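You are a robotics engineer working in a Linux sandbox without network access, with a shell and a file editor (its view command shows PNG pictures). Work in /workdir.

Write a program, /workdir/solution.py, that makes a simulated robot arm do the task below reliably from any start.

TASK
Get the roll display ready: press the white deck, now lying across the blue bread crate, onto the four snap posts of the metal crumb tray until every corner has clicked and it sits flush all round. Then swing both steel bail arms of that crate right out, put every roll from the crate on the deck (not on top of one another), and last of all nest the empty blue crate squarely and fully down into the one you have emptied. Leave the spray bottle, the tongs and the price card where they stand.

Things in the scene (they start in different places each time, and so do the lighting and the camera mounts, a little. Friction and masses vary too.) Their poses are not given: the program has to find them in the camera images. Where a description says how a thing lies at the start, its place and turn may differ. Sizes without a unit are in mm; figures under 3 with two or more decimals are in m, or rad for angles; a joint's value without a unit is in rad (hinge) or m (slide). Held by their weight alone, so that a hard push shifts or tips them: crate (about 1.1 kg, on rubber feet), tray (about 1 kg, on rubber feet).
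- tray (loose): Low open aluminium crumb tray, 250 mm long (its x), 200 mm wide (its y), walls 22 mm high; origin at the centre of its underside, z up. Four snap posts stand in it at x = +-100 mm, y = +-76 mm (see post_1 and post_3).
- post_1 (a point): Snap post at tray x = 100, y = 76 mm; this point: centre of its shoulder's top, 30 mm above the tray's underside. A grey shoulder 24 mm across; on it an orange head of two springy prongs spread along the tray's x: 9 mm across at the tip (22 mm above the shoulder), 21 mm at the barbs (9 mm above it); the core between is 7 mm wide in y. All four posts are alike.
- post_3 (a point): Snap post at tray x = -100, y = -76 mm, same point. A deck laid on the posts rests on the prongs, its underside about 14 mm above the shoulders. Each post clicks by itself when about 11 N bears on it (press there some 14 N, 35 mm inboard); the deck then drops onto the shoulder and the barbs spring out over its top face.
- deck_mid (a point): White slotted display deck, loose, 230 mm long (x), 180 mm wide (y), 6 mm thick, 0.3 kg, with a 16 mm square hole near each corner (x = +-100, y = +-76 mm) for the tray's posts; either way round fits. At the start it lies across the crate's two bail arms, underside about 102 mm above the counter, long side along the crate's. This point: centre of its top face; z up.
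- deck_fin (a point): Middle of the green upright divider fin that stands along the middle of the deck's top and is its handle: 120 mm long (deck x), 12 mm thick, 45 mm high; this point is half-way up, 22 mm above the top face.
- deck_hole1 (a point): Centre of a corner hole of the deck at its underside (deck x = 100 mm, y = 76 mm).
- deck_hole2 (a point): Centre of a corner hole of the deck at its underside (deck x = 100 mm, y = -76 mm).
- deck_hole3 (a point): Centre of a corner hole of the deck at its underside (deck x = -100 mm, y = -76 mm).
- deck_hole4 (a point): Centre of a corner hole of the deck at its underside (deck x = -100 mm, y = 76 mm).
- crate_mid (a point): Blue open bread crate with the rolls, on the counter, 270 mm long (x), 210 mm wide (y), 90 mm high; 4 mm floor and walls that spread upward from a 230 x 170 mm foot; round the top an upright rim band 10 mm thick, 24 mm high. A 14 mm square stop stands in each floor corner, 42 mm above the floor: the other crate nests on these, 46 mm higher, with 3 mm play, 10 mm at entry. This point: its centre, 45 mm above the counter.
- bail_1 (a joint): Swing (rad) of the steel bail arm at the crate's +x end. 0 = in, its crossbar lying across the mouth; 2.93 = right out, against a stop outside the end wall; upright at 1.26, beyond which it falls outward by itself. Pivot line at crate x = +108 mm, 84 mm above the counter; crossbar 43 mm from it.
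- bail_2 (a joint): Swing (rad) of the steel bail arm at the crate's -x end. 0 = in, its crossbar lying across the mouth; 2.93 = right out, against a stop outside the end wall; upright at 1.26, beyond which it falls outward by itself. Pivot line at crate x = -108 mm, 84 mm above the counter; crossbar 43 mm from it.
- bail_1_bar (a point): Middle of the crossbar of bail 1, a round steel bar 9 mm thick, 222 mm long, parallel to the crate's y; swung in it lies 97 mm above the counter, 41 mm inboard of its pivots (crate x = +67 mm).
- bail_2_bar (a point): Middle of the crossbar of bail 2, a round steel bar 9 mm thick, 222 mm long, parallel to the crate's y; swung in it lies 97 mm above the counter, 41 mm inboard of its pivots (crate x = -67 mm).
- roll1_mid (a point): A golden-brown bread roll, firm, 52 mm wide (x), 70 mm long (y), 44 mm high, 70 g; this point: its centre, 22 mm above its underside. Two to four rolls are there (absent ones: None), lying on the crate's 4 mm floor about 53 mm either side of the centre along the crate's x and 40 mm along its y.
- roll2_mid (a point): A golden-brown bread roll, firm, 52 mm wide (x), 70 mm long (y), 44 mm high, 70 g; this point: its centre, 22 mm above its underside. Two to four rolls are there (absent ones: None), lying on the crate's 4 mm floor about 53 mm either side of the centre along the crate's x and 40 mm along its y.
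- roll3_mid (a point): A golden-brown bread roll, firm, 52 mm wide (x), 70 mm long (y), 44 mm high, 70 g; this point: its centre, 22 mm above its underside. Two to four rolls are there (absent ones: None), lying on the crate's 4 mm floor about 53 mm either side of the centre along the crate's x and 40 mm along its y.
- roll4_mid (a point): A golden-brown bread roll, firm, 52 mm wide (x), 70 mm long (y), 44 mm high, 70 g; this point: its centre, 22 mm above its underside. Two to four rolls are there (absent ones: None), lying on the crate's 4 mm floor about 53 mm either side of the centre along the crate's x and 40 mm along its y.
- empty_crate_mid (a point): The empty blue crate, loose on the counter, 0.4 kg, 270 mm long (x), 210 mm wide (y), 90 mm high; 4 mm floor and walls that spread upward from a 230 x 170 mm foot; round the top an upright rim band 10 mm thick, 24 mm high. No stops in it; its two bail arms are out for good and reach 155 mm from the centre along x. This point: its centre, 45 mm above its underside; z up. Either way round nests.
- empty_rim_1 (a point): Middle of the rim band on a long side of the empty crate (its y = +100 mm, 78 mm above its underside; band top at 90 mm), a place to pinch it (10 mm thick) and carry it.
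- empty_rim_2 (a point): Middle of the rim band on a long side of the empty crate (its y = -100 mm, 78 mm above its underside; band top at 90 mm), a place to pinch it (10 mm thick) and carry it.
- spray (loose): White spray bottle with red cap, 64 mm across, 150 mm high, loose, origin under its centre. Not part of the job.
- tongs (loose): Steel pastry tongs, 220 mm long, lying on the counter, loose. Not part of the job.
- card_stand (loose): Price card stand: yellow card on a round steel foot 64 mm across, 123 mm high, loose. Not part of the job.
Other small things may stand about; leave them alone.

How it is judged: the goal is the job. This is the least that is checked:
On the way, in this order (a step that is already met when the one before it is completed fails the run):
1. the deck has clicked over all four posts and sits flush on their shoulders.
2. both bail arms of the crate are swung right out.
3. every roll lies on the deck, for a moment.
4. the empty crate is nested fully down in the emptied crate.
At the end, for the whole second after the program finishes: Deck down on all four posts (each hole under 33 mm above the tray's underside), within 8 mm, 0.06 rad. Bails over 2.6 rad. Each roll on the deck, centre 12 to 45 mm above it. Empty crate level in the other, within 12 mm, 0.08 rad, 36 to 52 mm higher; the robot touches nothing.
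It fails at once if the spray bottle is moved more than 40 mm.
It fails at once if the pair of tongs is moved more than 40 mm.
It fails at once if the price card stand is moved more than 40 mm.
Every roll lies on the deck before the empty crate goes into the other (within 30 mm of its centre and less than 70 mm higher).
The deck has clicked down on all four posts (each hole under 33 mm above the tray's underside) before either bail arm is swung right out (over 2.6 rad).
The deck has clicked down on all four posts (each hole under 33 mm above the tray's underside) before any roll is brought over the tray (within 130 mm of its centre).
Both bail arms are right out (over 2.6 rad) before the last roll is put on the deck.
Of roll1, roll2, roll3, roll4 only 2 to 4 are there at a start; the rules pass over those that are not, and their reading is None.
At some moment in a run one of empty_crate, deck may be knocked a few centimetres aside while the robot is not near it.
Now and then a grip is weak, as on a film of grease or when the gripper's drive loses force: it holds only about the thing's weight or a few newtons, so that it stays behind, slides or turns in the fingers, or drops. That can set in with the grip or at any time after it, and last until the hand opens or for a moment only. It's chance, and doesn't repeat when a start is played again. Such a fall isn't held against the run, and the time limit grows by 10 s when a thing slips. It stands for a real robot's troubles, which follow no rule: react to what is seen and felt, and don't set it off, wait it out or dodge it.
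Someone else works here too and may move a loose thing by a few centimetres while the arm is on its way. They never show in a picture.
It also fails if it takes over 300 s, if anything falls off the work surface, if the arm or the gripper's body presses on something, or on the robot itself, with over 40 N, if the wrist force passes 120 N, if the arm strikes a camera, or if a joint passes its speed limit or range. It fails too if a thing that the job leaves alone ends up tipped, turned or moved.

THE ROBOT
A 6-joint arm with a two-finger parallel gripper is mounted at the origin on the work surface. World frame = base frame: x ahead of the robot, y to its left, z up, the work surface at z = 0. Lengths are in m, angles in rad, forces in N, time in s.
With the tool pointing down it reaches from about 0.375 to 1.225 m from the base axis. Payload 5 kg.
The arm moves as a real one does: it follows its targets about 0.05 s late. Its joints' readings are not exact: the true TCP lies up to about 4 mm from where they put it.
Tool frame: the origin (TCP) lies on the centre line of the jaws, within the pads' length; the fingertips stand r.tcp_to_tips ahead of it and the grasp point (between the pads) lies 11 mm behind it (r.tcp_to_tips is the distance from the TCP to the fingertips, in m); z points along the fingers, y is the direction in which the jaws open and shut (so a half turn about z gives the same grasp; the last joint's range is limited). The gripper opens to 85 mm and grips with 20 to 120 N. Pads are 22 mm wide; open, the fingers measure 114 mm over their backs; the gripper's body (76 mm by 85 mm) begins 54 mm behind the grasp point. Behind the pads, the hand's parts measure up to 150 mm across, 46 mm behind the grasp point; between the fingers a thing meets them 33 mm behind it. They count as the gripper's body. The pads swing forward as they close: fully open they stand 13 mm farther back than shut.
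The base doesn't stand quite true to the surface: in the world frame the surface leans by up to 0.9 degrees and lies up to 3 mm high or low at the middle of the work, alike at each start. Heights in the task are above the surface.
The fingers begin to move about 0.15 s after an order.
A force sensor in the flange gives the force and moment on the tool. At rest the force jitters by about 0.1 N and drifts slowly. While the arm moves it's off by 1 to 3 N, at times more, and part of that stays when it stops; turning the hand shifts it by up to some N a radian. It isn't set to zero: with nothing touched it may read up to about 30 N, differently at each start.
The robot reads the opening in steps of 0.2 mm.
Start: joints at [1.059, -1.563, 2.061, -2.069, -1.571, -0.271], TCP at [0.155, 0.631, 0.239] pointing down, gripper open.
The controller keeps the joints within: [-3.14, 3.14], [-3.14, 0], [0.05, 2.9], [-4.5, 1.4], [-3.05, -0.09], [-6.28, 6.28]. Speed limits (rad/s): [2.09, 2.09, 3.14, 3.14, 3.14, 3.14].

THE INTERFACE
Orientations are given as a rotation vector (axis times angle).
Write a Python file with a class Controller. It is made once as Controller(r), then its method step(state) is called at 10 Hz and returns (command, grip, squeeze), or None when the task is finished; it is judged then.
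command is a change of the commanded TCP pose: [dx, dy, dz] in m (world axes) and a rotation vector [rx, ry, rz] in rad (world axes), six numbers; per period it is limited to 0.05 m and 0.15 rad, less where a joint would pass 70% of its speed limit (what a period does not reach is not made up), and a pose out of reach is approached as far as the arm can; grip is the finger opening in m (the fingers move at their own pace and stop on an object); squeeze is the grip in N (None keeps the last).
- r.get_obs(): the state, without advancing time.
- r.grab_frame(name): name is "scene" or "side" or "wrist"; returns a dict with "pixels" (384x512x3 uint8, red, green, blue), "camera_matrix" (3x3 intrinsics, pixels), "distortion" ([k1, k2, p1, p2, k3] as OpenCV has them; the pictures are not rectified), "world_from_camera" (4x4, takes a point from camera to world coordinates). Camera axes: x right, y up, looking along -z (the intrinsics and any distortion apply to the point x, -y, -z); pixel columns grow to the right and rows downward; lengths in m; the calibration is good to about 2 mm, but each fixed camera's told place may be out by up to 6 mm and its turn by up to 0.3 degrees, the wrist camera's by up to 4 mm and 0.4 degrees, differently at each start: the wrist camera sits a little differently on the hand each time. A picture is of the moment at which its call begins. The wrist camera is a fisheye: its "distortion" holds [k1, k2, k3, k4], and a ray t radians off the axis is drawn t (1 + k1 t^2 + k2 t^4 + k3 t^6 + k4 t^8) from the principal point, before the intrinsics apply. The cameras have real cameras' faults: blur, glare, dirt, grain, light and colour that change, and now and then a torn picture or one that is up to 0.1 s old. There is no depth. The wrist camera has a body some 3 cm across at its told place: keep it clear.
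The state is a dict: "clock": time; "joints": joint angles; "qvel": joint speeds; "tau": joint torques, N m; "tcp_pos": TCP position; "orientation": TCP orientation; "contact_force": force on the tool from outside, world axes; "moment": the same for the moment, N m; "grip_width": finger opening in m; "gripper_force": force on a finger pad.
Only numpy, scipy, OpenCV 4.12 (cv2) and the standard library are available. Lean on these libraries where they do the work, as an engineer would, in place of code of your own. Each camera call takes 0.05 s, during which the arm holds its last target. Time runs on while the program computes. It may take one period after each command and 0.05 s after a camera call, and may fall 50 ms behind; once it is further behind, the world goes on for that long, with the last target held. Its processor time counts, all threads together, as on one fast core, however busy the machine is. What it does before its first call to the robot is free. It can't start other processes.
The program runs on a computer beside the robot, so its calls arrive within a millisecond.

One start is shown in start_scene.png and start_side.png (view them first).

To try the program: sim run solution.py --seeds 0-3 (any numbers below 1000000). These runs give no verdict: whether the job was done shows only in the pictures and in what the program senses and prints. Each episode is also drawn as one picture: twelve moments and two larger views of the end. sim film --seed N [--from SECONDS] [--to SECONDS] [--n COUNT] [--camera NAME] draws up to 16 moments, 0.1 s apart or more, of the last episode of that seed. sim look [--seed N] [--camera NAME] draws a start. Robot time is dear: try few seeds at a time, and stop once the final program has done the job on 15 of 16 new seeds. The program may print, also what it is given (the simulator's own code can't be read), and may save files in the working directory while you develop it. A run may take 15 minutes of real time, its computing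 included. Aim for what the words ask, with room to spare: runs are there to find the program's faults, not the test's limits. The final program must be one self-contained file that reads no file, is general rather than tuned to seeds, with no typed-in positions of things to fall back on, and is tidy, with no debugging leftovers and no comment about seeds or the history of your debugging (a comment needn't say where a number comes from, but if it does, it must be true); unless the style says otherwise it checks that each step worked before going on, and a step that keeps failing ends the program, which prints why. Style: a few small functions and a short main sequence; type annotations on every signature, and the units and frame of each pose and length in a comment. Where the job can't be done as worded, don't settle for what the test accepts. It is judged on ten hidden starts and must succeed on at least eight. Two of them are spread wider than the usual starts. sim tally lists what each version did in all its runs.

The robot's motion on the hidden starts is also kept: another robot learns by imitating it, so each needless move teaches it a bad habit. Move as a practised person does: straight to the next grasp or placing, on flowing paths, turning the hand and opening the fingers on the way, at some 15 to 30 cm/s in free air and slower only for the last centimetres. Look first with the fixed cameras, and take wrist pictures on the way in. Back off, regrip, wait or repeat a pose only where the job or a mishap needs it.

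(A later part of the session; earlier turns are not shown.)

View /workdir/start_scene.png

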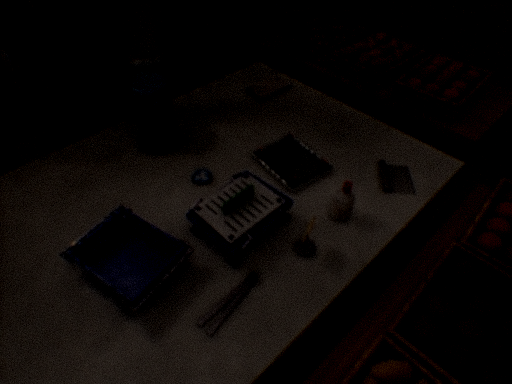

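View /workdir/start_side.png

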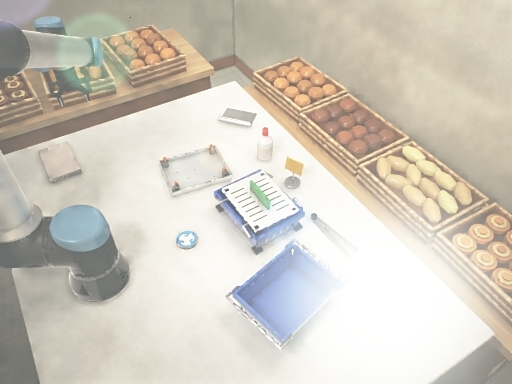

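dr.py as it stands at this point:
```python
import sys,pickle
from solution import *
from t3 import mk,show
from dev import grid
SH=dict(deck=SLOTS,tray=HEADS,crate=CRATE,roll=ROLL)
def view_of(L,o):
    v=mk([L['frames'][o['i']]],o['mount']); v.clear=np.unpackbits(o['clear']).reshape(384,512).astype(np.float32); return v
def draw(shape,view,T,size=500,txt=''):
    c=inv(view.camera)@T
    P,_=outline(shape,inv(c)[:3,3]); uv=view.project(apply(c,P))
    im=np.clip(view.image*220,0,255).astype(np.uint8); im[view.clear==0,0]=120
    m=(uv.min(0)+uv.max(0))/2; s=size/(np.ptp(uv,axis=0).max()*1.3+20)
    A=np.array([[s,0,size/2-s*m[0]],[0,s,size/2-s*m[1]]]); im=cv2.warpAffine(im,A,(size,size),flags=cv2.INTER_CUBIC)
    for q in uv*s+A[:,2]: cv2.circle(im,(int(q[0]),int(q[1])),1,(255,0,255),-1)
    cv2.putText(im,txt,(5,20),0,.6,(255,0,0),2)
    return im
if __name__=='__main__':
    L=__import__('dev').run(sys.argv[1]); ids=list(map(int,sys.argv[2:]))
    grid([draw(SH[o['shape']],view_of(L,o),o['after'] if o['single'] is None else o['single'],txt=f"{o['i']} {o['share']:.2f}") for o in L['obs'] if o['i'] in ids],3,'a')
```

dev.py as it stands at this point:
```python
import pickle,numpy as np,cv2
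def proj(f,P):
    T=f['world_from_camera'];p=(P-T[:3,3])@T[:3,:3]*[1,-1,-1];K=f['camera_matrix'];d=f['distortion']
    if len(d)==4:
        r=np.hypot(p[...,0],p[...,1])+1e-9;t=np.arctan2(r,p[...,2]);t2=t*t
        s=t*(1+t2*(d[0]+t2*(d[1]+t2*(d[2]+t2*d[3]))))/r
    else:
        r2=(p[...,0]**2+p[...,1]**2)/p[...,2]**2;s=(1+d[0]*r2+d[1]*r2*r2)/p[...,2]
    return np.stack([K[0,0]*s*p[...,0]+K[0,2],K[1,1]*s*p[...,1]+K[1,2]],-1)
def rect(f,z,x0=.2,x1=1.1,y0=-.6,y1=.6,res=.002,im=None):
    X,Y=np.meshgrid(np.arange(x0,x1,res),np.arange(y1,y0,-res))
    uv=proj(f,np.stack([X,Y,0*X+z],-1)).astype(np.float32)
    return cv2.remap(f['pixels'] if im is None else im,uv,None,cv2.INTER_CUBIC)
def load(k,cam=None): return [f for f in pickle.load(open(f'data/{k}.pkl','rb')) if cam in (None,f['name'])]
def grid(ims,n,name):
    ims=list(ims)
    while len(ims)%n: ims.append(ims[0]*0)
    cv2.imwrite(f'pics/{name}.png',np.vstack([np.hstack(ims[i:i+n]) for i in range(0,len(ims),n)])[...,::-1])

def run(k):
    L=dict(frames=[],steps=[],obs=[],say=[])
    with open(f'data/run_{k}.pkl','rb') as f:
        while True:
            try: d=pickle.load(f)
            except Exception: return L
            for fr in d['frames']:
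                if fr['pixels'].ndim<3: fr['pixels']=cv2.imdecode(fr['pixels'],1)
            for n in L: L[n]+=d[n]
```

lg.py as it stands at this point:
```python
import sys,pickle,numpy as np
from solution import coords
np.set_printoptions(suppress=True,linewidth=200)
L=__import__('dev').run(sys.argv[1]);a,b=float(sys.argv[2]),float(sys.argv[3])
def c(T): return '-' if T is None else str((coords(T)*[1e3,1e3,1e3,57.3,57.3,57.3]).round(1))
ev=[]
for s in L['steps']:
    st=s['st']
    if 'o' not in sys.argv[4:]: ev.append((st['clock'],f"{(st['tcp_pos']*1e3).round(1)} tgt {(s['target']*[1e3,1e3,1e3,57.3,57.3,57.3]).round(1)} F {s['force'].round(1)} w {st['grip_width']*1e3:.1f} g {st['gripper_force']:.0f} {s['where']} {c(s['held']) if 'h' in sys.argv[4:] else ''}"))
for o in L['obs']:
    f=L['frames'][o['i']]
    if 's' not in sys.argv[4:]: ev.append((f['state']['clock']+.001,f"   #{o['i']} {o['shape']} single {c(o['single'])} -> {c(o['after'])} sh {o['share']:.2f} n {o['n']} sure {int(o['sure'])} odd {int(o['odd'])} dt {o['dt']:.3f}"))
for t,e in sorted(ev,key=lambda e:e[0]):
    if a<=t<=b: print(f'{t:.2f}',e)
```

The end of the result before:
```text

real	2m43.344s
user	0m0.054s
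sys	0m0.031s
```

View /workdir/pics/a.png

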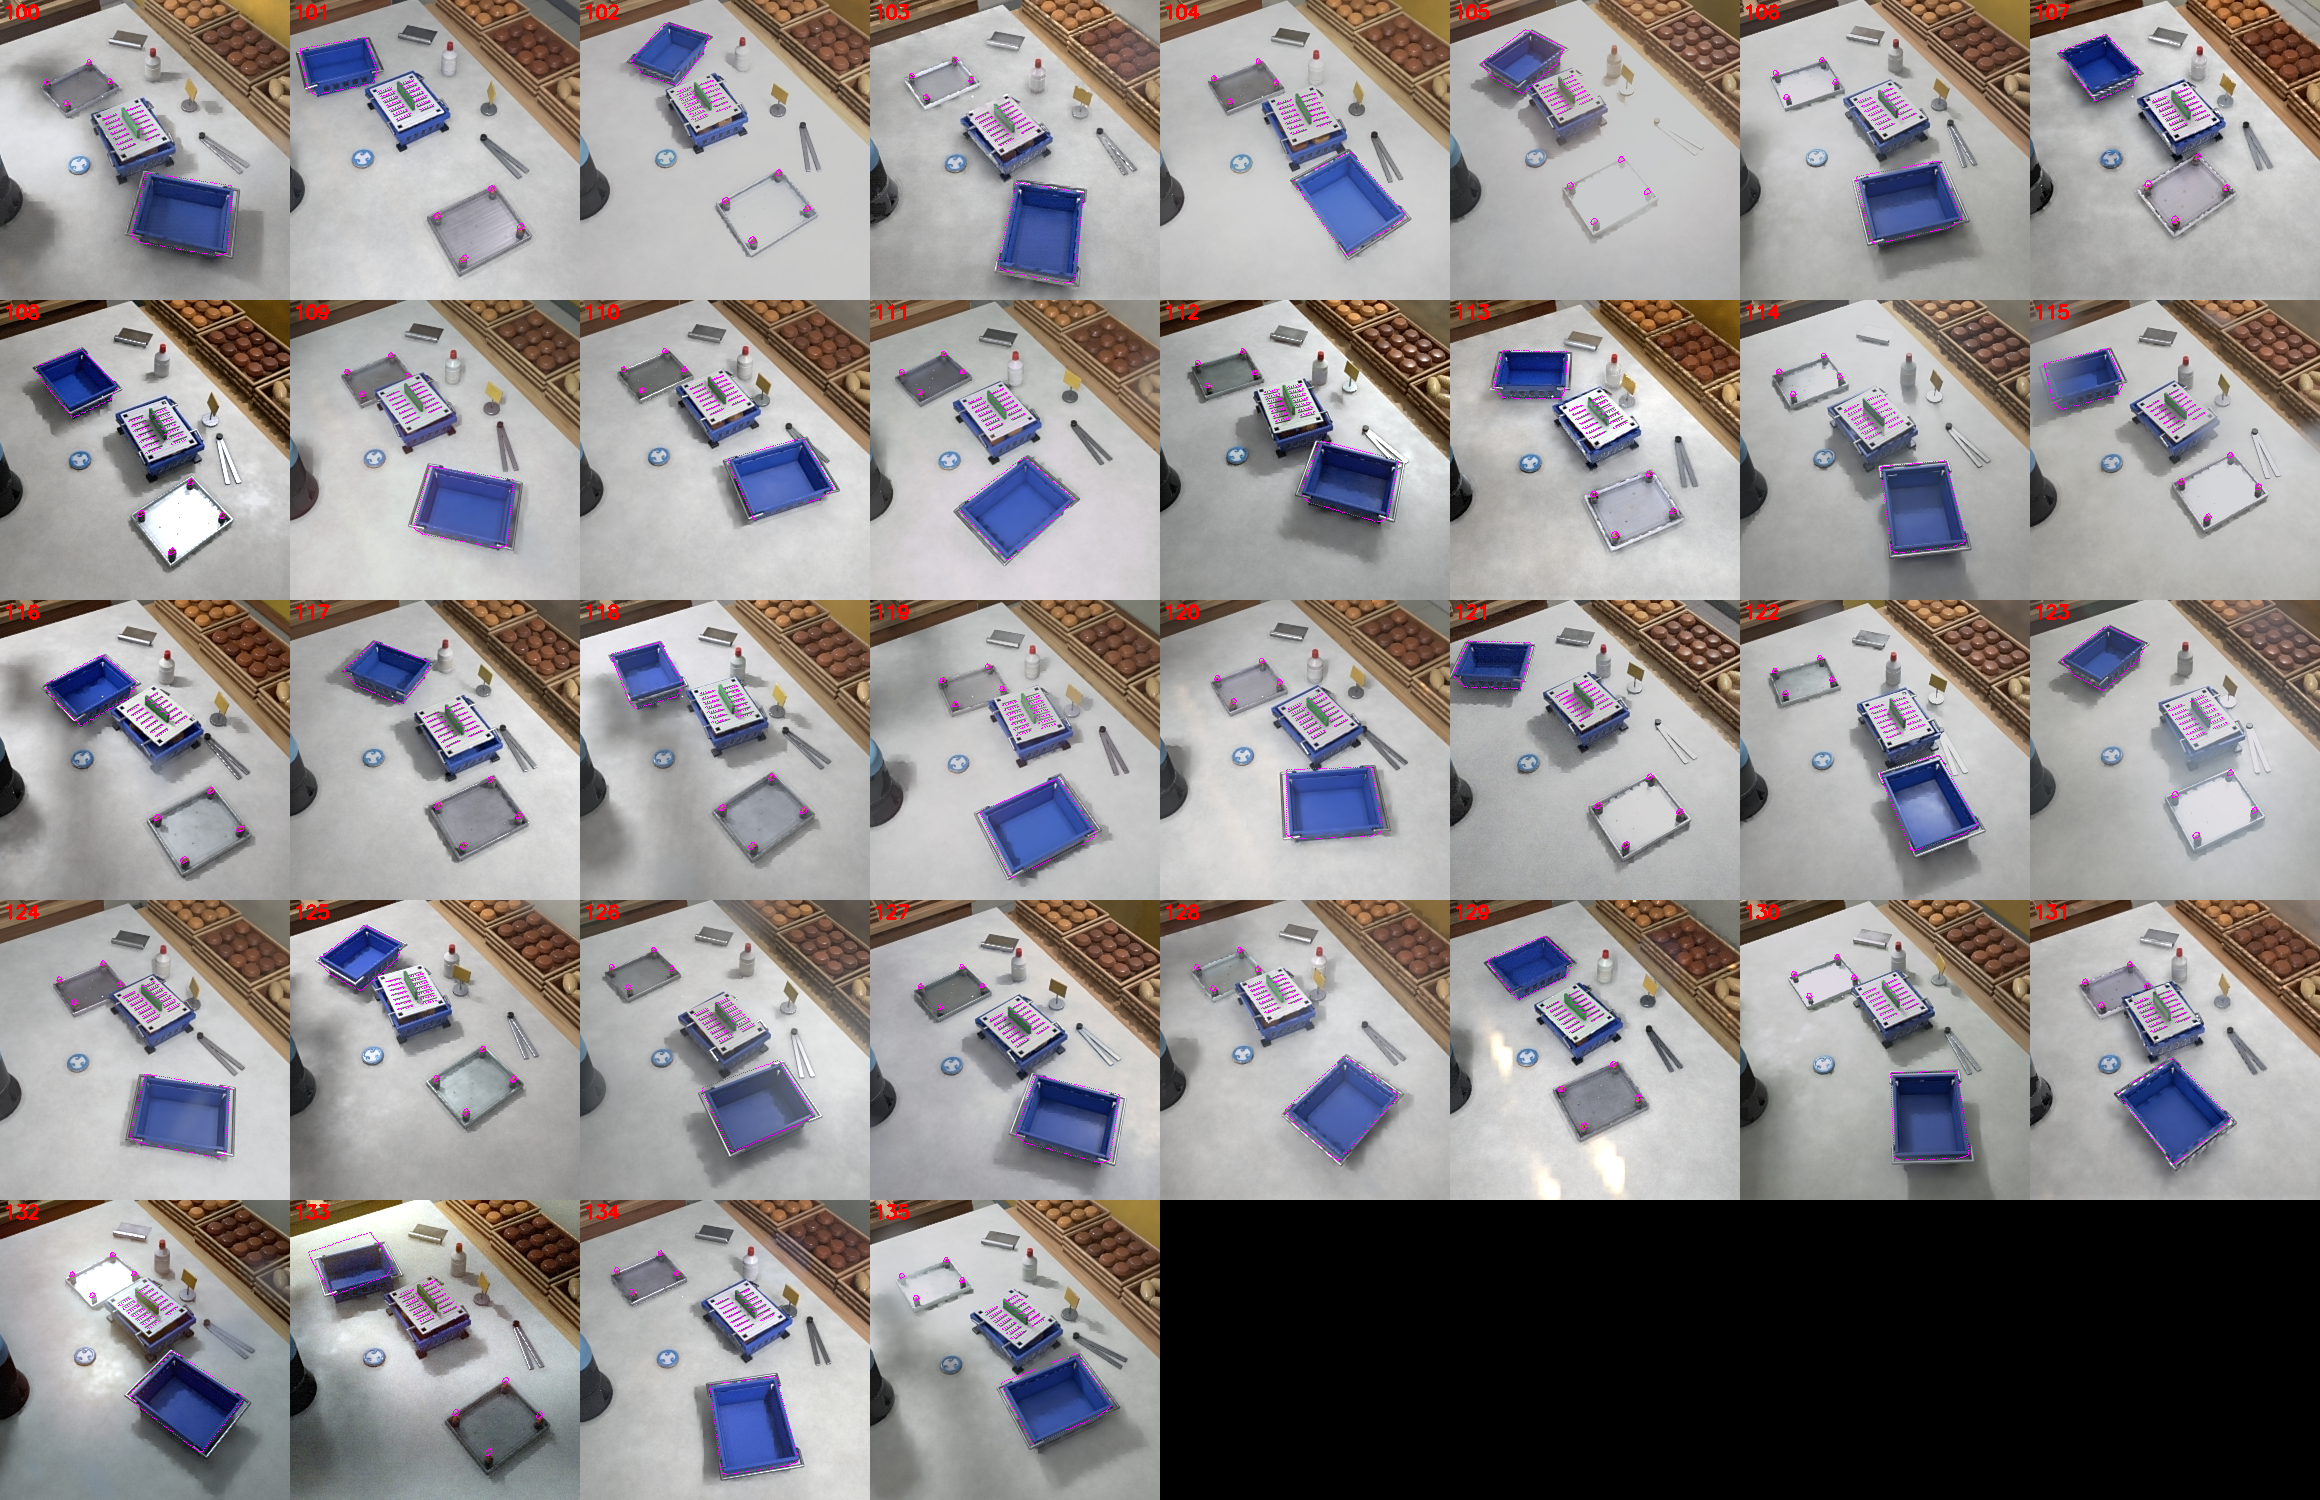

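```bash
cd /workdir; rm data/st_* data/run_*; cat > inject.py <<'E'

_Logged=Controller
class Controller(_Logged):
    def __init__(s,r):
        super().__init__(r); g=np.random.default_rng(int(hashlib.md5(s.r0).hexdigest()[:6],16)+SALT)
        s.when={id(SLOTS):[g.integers(4,24)],id(ROLL):[g.integers(4,20),g.integers(10,20)],id(CRATE):[g.integers(4,24)]}
        s.when={k:(v if k in map(id,WHICH) else []) for k,v in s.when.items()}
        s.n=0; s.open=0; s.last=None
    def step(s,st):
        out=super().step(st); h=s.job.held
        if h is not s.last: s.n=0; s.last=h
        if h and s.when[id(h.shape)]:
            s.n+=1
            if s.n==s.when[id(h.shape)][0]:
                s.when[id(h.shape)].pop(0); s.open=3; s.w=st['grip_width']+.012; print(f"{st['clock']:.1f} INJECT drop at",st['tcp_pos'].round(3))
        if s.open and out: s.open-=1; return out[0],s.w,out[2]
        return out
E
cat > inj.sh <<'E'
#!/bin/bash
cd /workdir; (cat solution.py wrap.py; echo "SALT=${3:-0}; WHICH=[$2]"; cat inject.py) > injected.py; sim run injected.py --seeds $1
E
chmod +x inj.sh; time ./inj.sh 130-133 SLOTS,ROLL,CRATE | grep -v "contact\|pressed\|mount"
```

```text
seed 130: ran (48.93 s, 0.73 s of it while the program computed)
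  peaks (forces smoothed over 0.04 s; joint_speed as a share of its limit): {'wrist_N': 53.8, 'joint_speed': 0.51}; upsets: ['tray was moved 34 mm at 1.8 s', 'empty_crate knocked at 43.8 s']
  printed:
    log a7ab
    8.5 INJECT drop at [0.55  0.277 0.189]
    9.5 s, trying to fit the deck: it slipped out of the fingers
    seated [ 0.0005 -0.0003  0.0369  0.     -0.0007 -0.0012]
    33.5 INJECT drop at [0.639 0.113 0.15 ]
    33.9 INJECT drop at [0.589 0.21  0.151]
    34.8 s, trying to move a roll: it slipped out of the fingers
    38.1 s, trying to move a roll: a roll is missing
    41.2 s, trying to move a roll: a roll is missing
    44.2 s, trying to move a roll: a roll is missing
    47.3 s, trying to move a roll: a roll is missing
    Stopping: could not move a roll in 5 tries
seed 131: ran (51.67 s, 0.87 s of it while the program computed)
  peaks (forces smoothed over 0.04 s; joint_speed as a share of its limit): {'wrist_N': 53.65, 'joint_speed': 0.52}
  printed:
    log 5a27
    7.7 INJECT drop at [0.514 0.155 0.192]
    8.8 s, trying to fit the deck: it slipped out of the fingers
    seated [-0.0001 -0.0042  0.0365 -3.1387  0.0005  0.0046]
    32.0 INJECT drop at [ 0.502 -0.008  0.05 ]
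    32.7 s, trying to move a roll: it slipped out of the fingers
    36.4 s, trying to move a roll: the hand ran into something
    40.6 s, trying to move a roll: the hand ran into something
    44.7 s, trying to move a roll: the hand ran into something
    49.1 s, trying to move a roll: the hand ran into something
    Stopping: could not move a roll in 5 tries
seed 132: ran (45.35 s, 0.7 s of it while the program computed)
  peaks (forces smoothed over 0.04 s; joint_speed as a share of its limit): {'wrist_N': 59.26, 'joint_speed': 0.53}
  printed:
    log 4815
    6.1 INJECT drop at [ 0.568 -0.003  0.182]
    7.0 s, trying to fit the deck: it slipped out of the fingers
    seated [ 0.001   0.0002  0.037   0.0007 -0.0053  0.0046]
    30.2 INJECT drop at [0.567 0.237 0.152]
    31.0 s, trying to move a roll: it slipped out of the fingers
    34.6 s, trying to move a roll: a roll is missing
    37.7 s, trying to move a roll: a roll is missing
    40.8 s, trying to move a roll: a roll is missing
    43.8 s, trying to move a roll: a roll is missing
    Stopping: could not move a roll in 5 tries
seed 133: ran (55.66 s, 0.81 s of it while the program computed)
  peaks (forces smoothed over 0.04 s; joint_speed as a share of its limit): {'wrist_N': 56.81, 'joint_speed': 0.61}; upsets: ['tray was moved 21 mm at 8.5 s']
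  printed:
    log 0821
    8.3 INJECT drop at [ 0.54  -0.186  0.195]
    9.3 s, trying to fit the deck: it slipped out of the fingers
    seated [ 0.0005 -0.0008  0.0356 -0.0017  0.0066 -0.0026]
    36.9 INJECT drop at [0.499 0.08  0.078]
    37.6 s, trying to move a roll: it slipped out of the fingers
    43.7 INJECT drop at [ 0.577 -0.152  0.154]
    44.5 s, trying to move a roll: it slipped out of the fingers
    47.8 s, trying to move a roll: a roll is missing
    50.9 s, trying to move a roll: a roll is missing
    53.9 s, trying to move a roll: a roll is missing
    Stopping: could not move a roll in 5 tries
seed 130 drawn, picture: /workdir/pics/film_73_130.png
seed 131 drawn, picture: /workdir/pics/film_73_131.png
seed 132 drawn, picture: /workdir/pics/film_73_132.png
seed 133 drawn, picture: /workdir/pics/film_73_133.png
4 run

real	3m4.862s
user	0m0.063s
sys	0m0.030s
```

```bash
cd /workdir; python3 -c "
from dr import *
from dev import run
ims=[]
for k,t in(('a7ab',36),('5a27',33.5),('4815',32.5),('0821',46)):
    L=run(k);F=[f for f in L['frames'] if f['state']['clock']>t]
    for f in (F[0],F[-1]): ims.append(cv2.resize(f['pixels'][50:290,120:390],None,fx=2,fy=2,interpolation=cv2.INTER_CUBIC))
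grid(ims,4,'a')"; python3 lg.py 5a27 33 36.5 o | ./sq;python3 lg.py 5a27 36 36.5 s | ./sq; python3 lg.py a7ab 33.4 35 s | ./sq | awk '{printf "%s w%s g%s | ", $1,$(NF-3),$(NF-1)}'
```

View /workdir/pics/a.png

```text
34.20 #84 deck [489. 294.2 41.7 -178.4 0. -0.3] -> [489. 294.2 41.7 -178.4 0. -0.3] sh 0.92 n 181 sure 0 odd 0
34.43 #85 roll [508.9 89. 25.9 81.7 -0.3 -0. ] -> [508.9 89. 25.9 81.7 -0.3 -0. ] sh 1.00 n 40 sure 0 odd 0
34.68 #86 roll [508.5 88.9 25.9 82.4 -0.3 -0. ] -> [508.7 88.9 25.9 82. -0.3 -0. ] sh 1.00 n 40 sure 1 odd 0
34.93 #87 roll [509.3 89. 25.9 82. -0.4 0. ] -> [508.9 89. 26. 82. -0.4 -0. ] sh 0.96 n 46 sure 1 odd 0
35.08 #88 roll [509.9 88.7 25.8 83.4 -0.3 -0. ] -> [509.1 88.9 26. 82.3 -0.3 -0.1] sh 1.00 n 46 sure 1 odd 0
35.33 #89 roll [510.8 88.6 25.8 83.2 -0.3 -0. ] -> [509.3 88.9 26.2 82.5 -0.3 -0.1] sh 1.00 n 46 sure 1 odd 0
35.58 #90 roll [511.7 88.6 25.8 82. -0.3 0. ] -> [509.5 88.9 26.3 82.6 -0.3 -0.1] sh 0.87 n 45 sure 1 odd 0
36.02 [508.8 85.1 69. ] tgt [509. 85.7 62.6 172.6 0.1 -5.1] F [-0.7 0.2 3.8] w 72.0 g 0 /take_roll/reach/move/run 
36.12 [508.9 85.5 64.2] tgt [509. 86. 58.7 172.6 0.1 -5.1] F [0.4 -0.4 3.6] w 72.0 g 0 /take_roll/reach/move/run 
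36.23 [509. 85.9 60.4] tgt [509.1 86.3 54.9 172.6 0.1 -5.1] F [0.1 -0. 4.3] w 72.0 g 0 /take_roll/reach/move/run 
36.33 [509.1 86.2 56.6] tgt [509.1 86.7 51.1 172.6 0.1 -5.1] F [0.4 -0.7 4.3] w 72.0 g 0 /take_roll/reach/move/run 
36.42 [509.5 86.3 53.2] tgt [509.5 86.3 53.2 172.6 0.2 -5.1] F [-13.9 0.5 54.9] w 72.0 g 26 back_off/grip 
33.43 w57.8 g25 | 33.53 w57.8 g25 | 33.63 w57.8 g25 | 33.73 w63.8 g0 | 33.83 w69.7 g0 | 33.93 w69.9 g0 | 34.08 w56.8 g0 | 34.18 w55.1 g0 | 34.33 w76.3 g0 | 34.43 w81.8 g0 | 34.58 w69.5 g0 | 34.68 w54.9 g0 | 34.83 w31.8 g0 | 34.93 w16.2 g0 |
```

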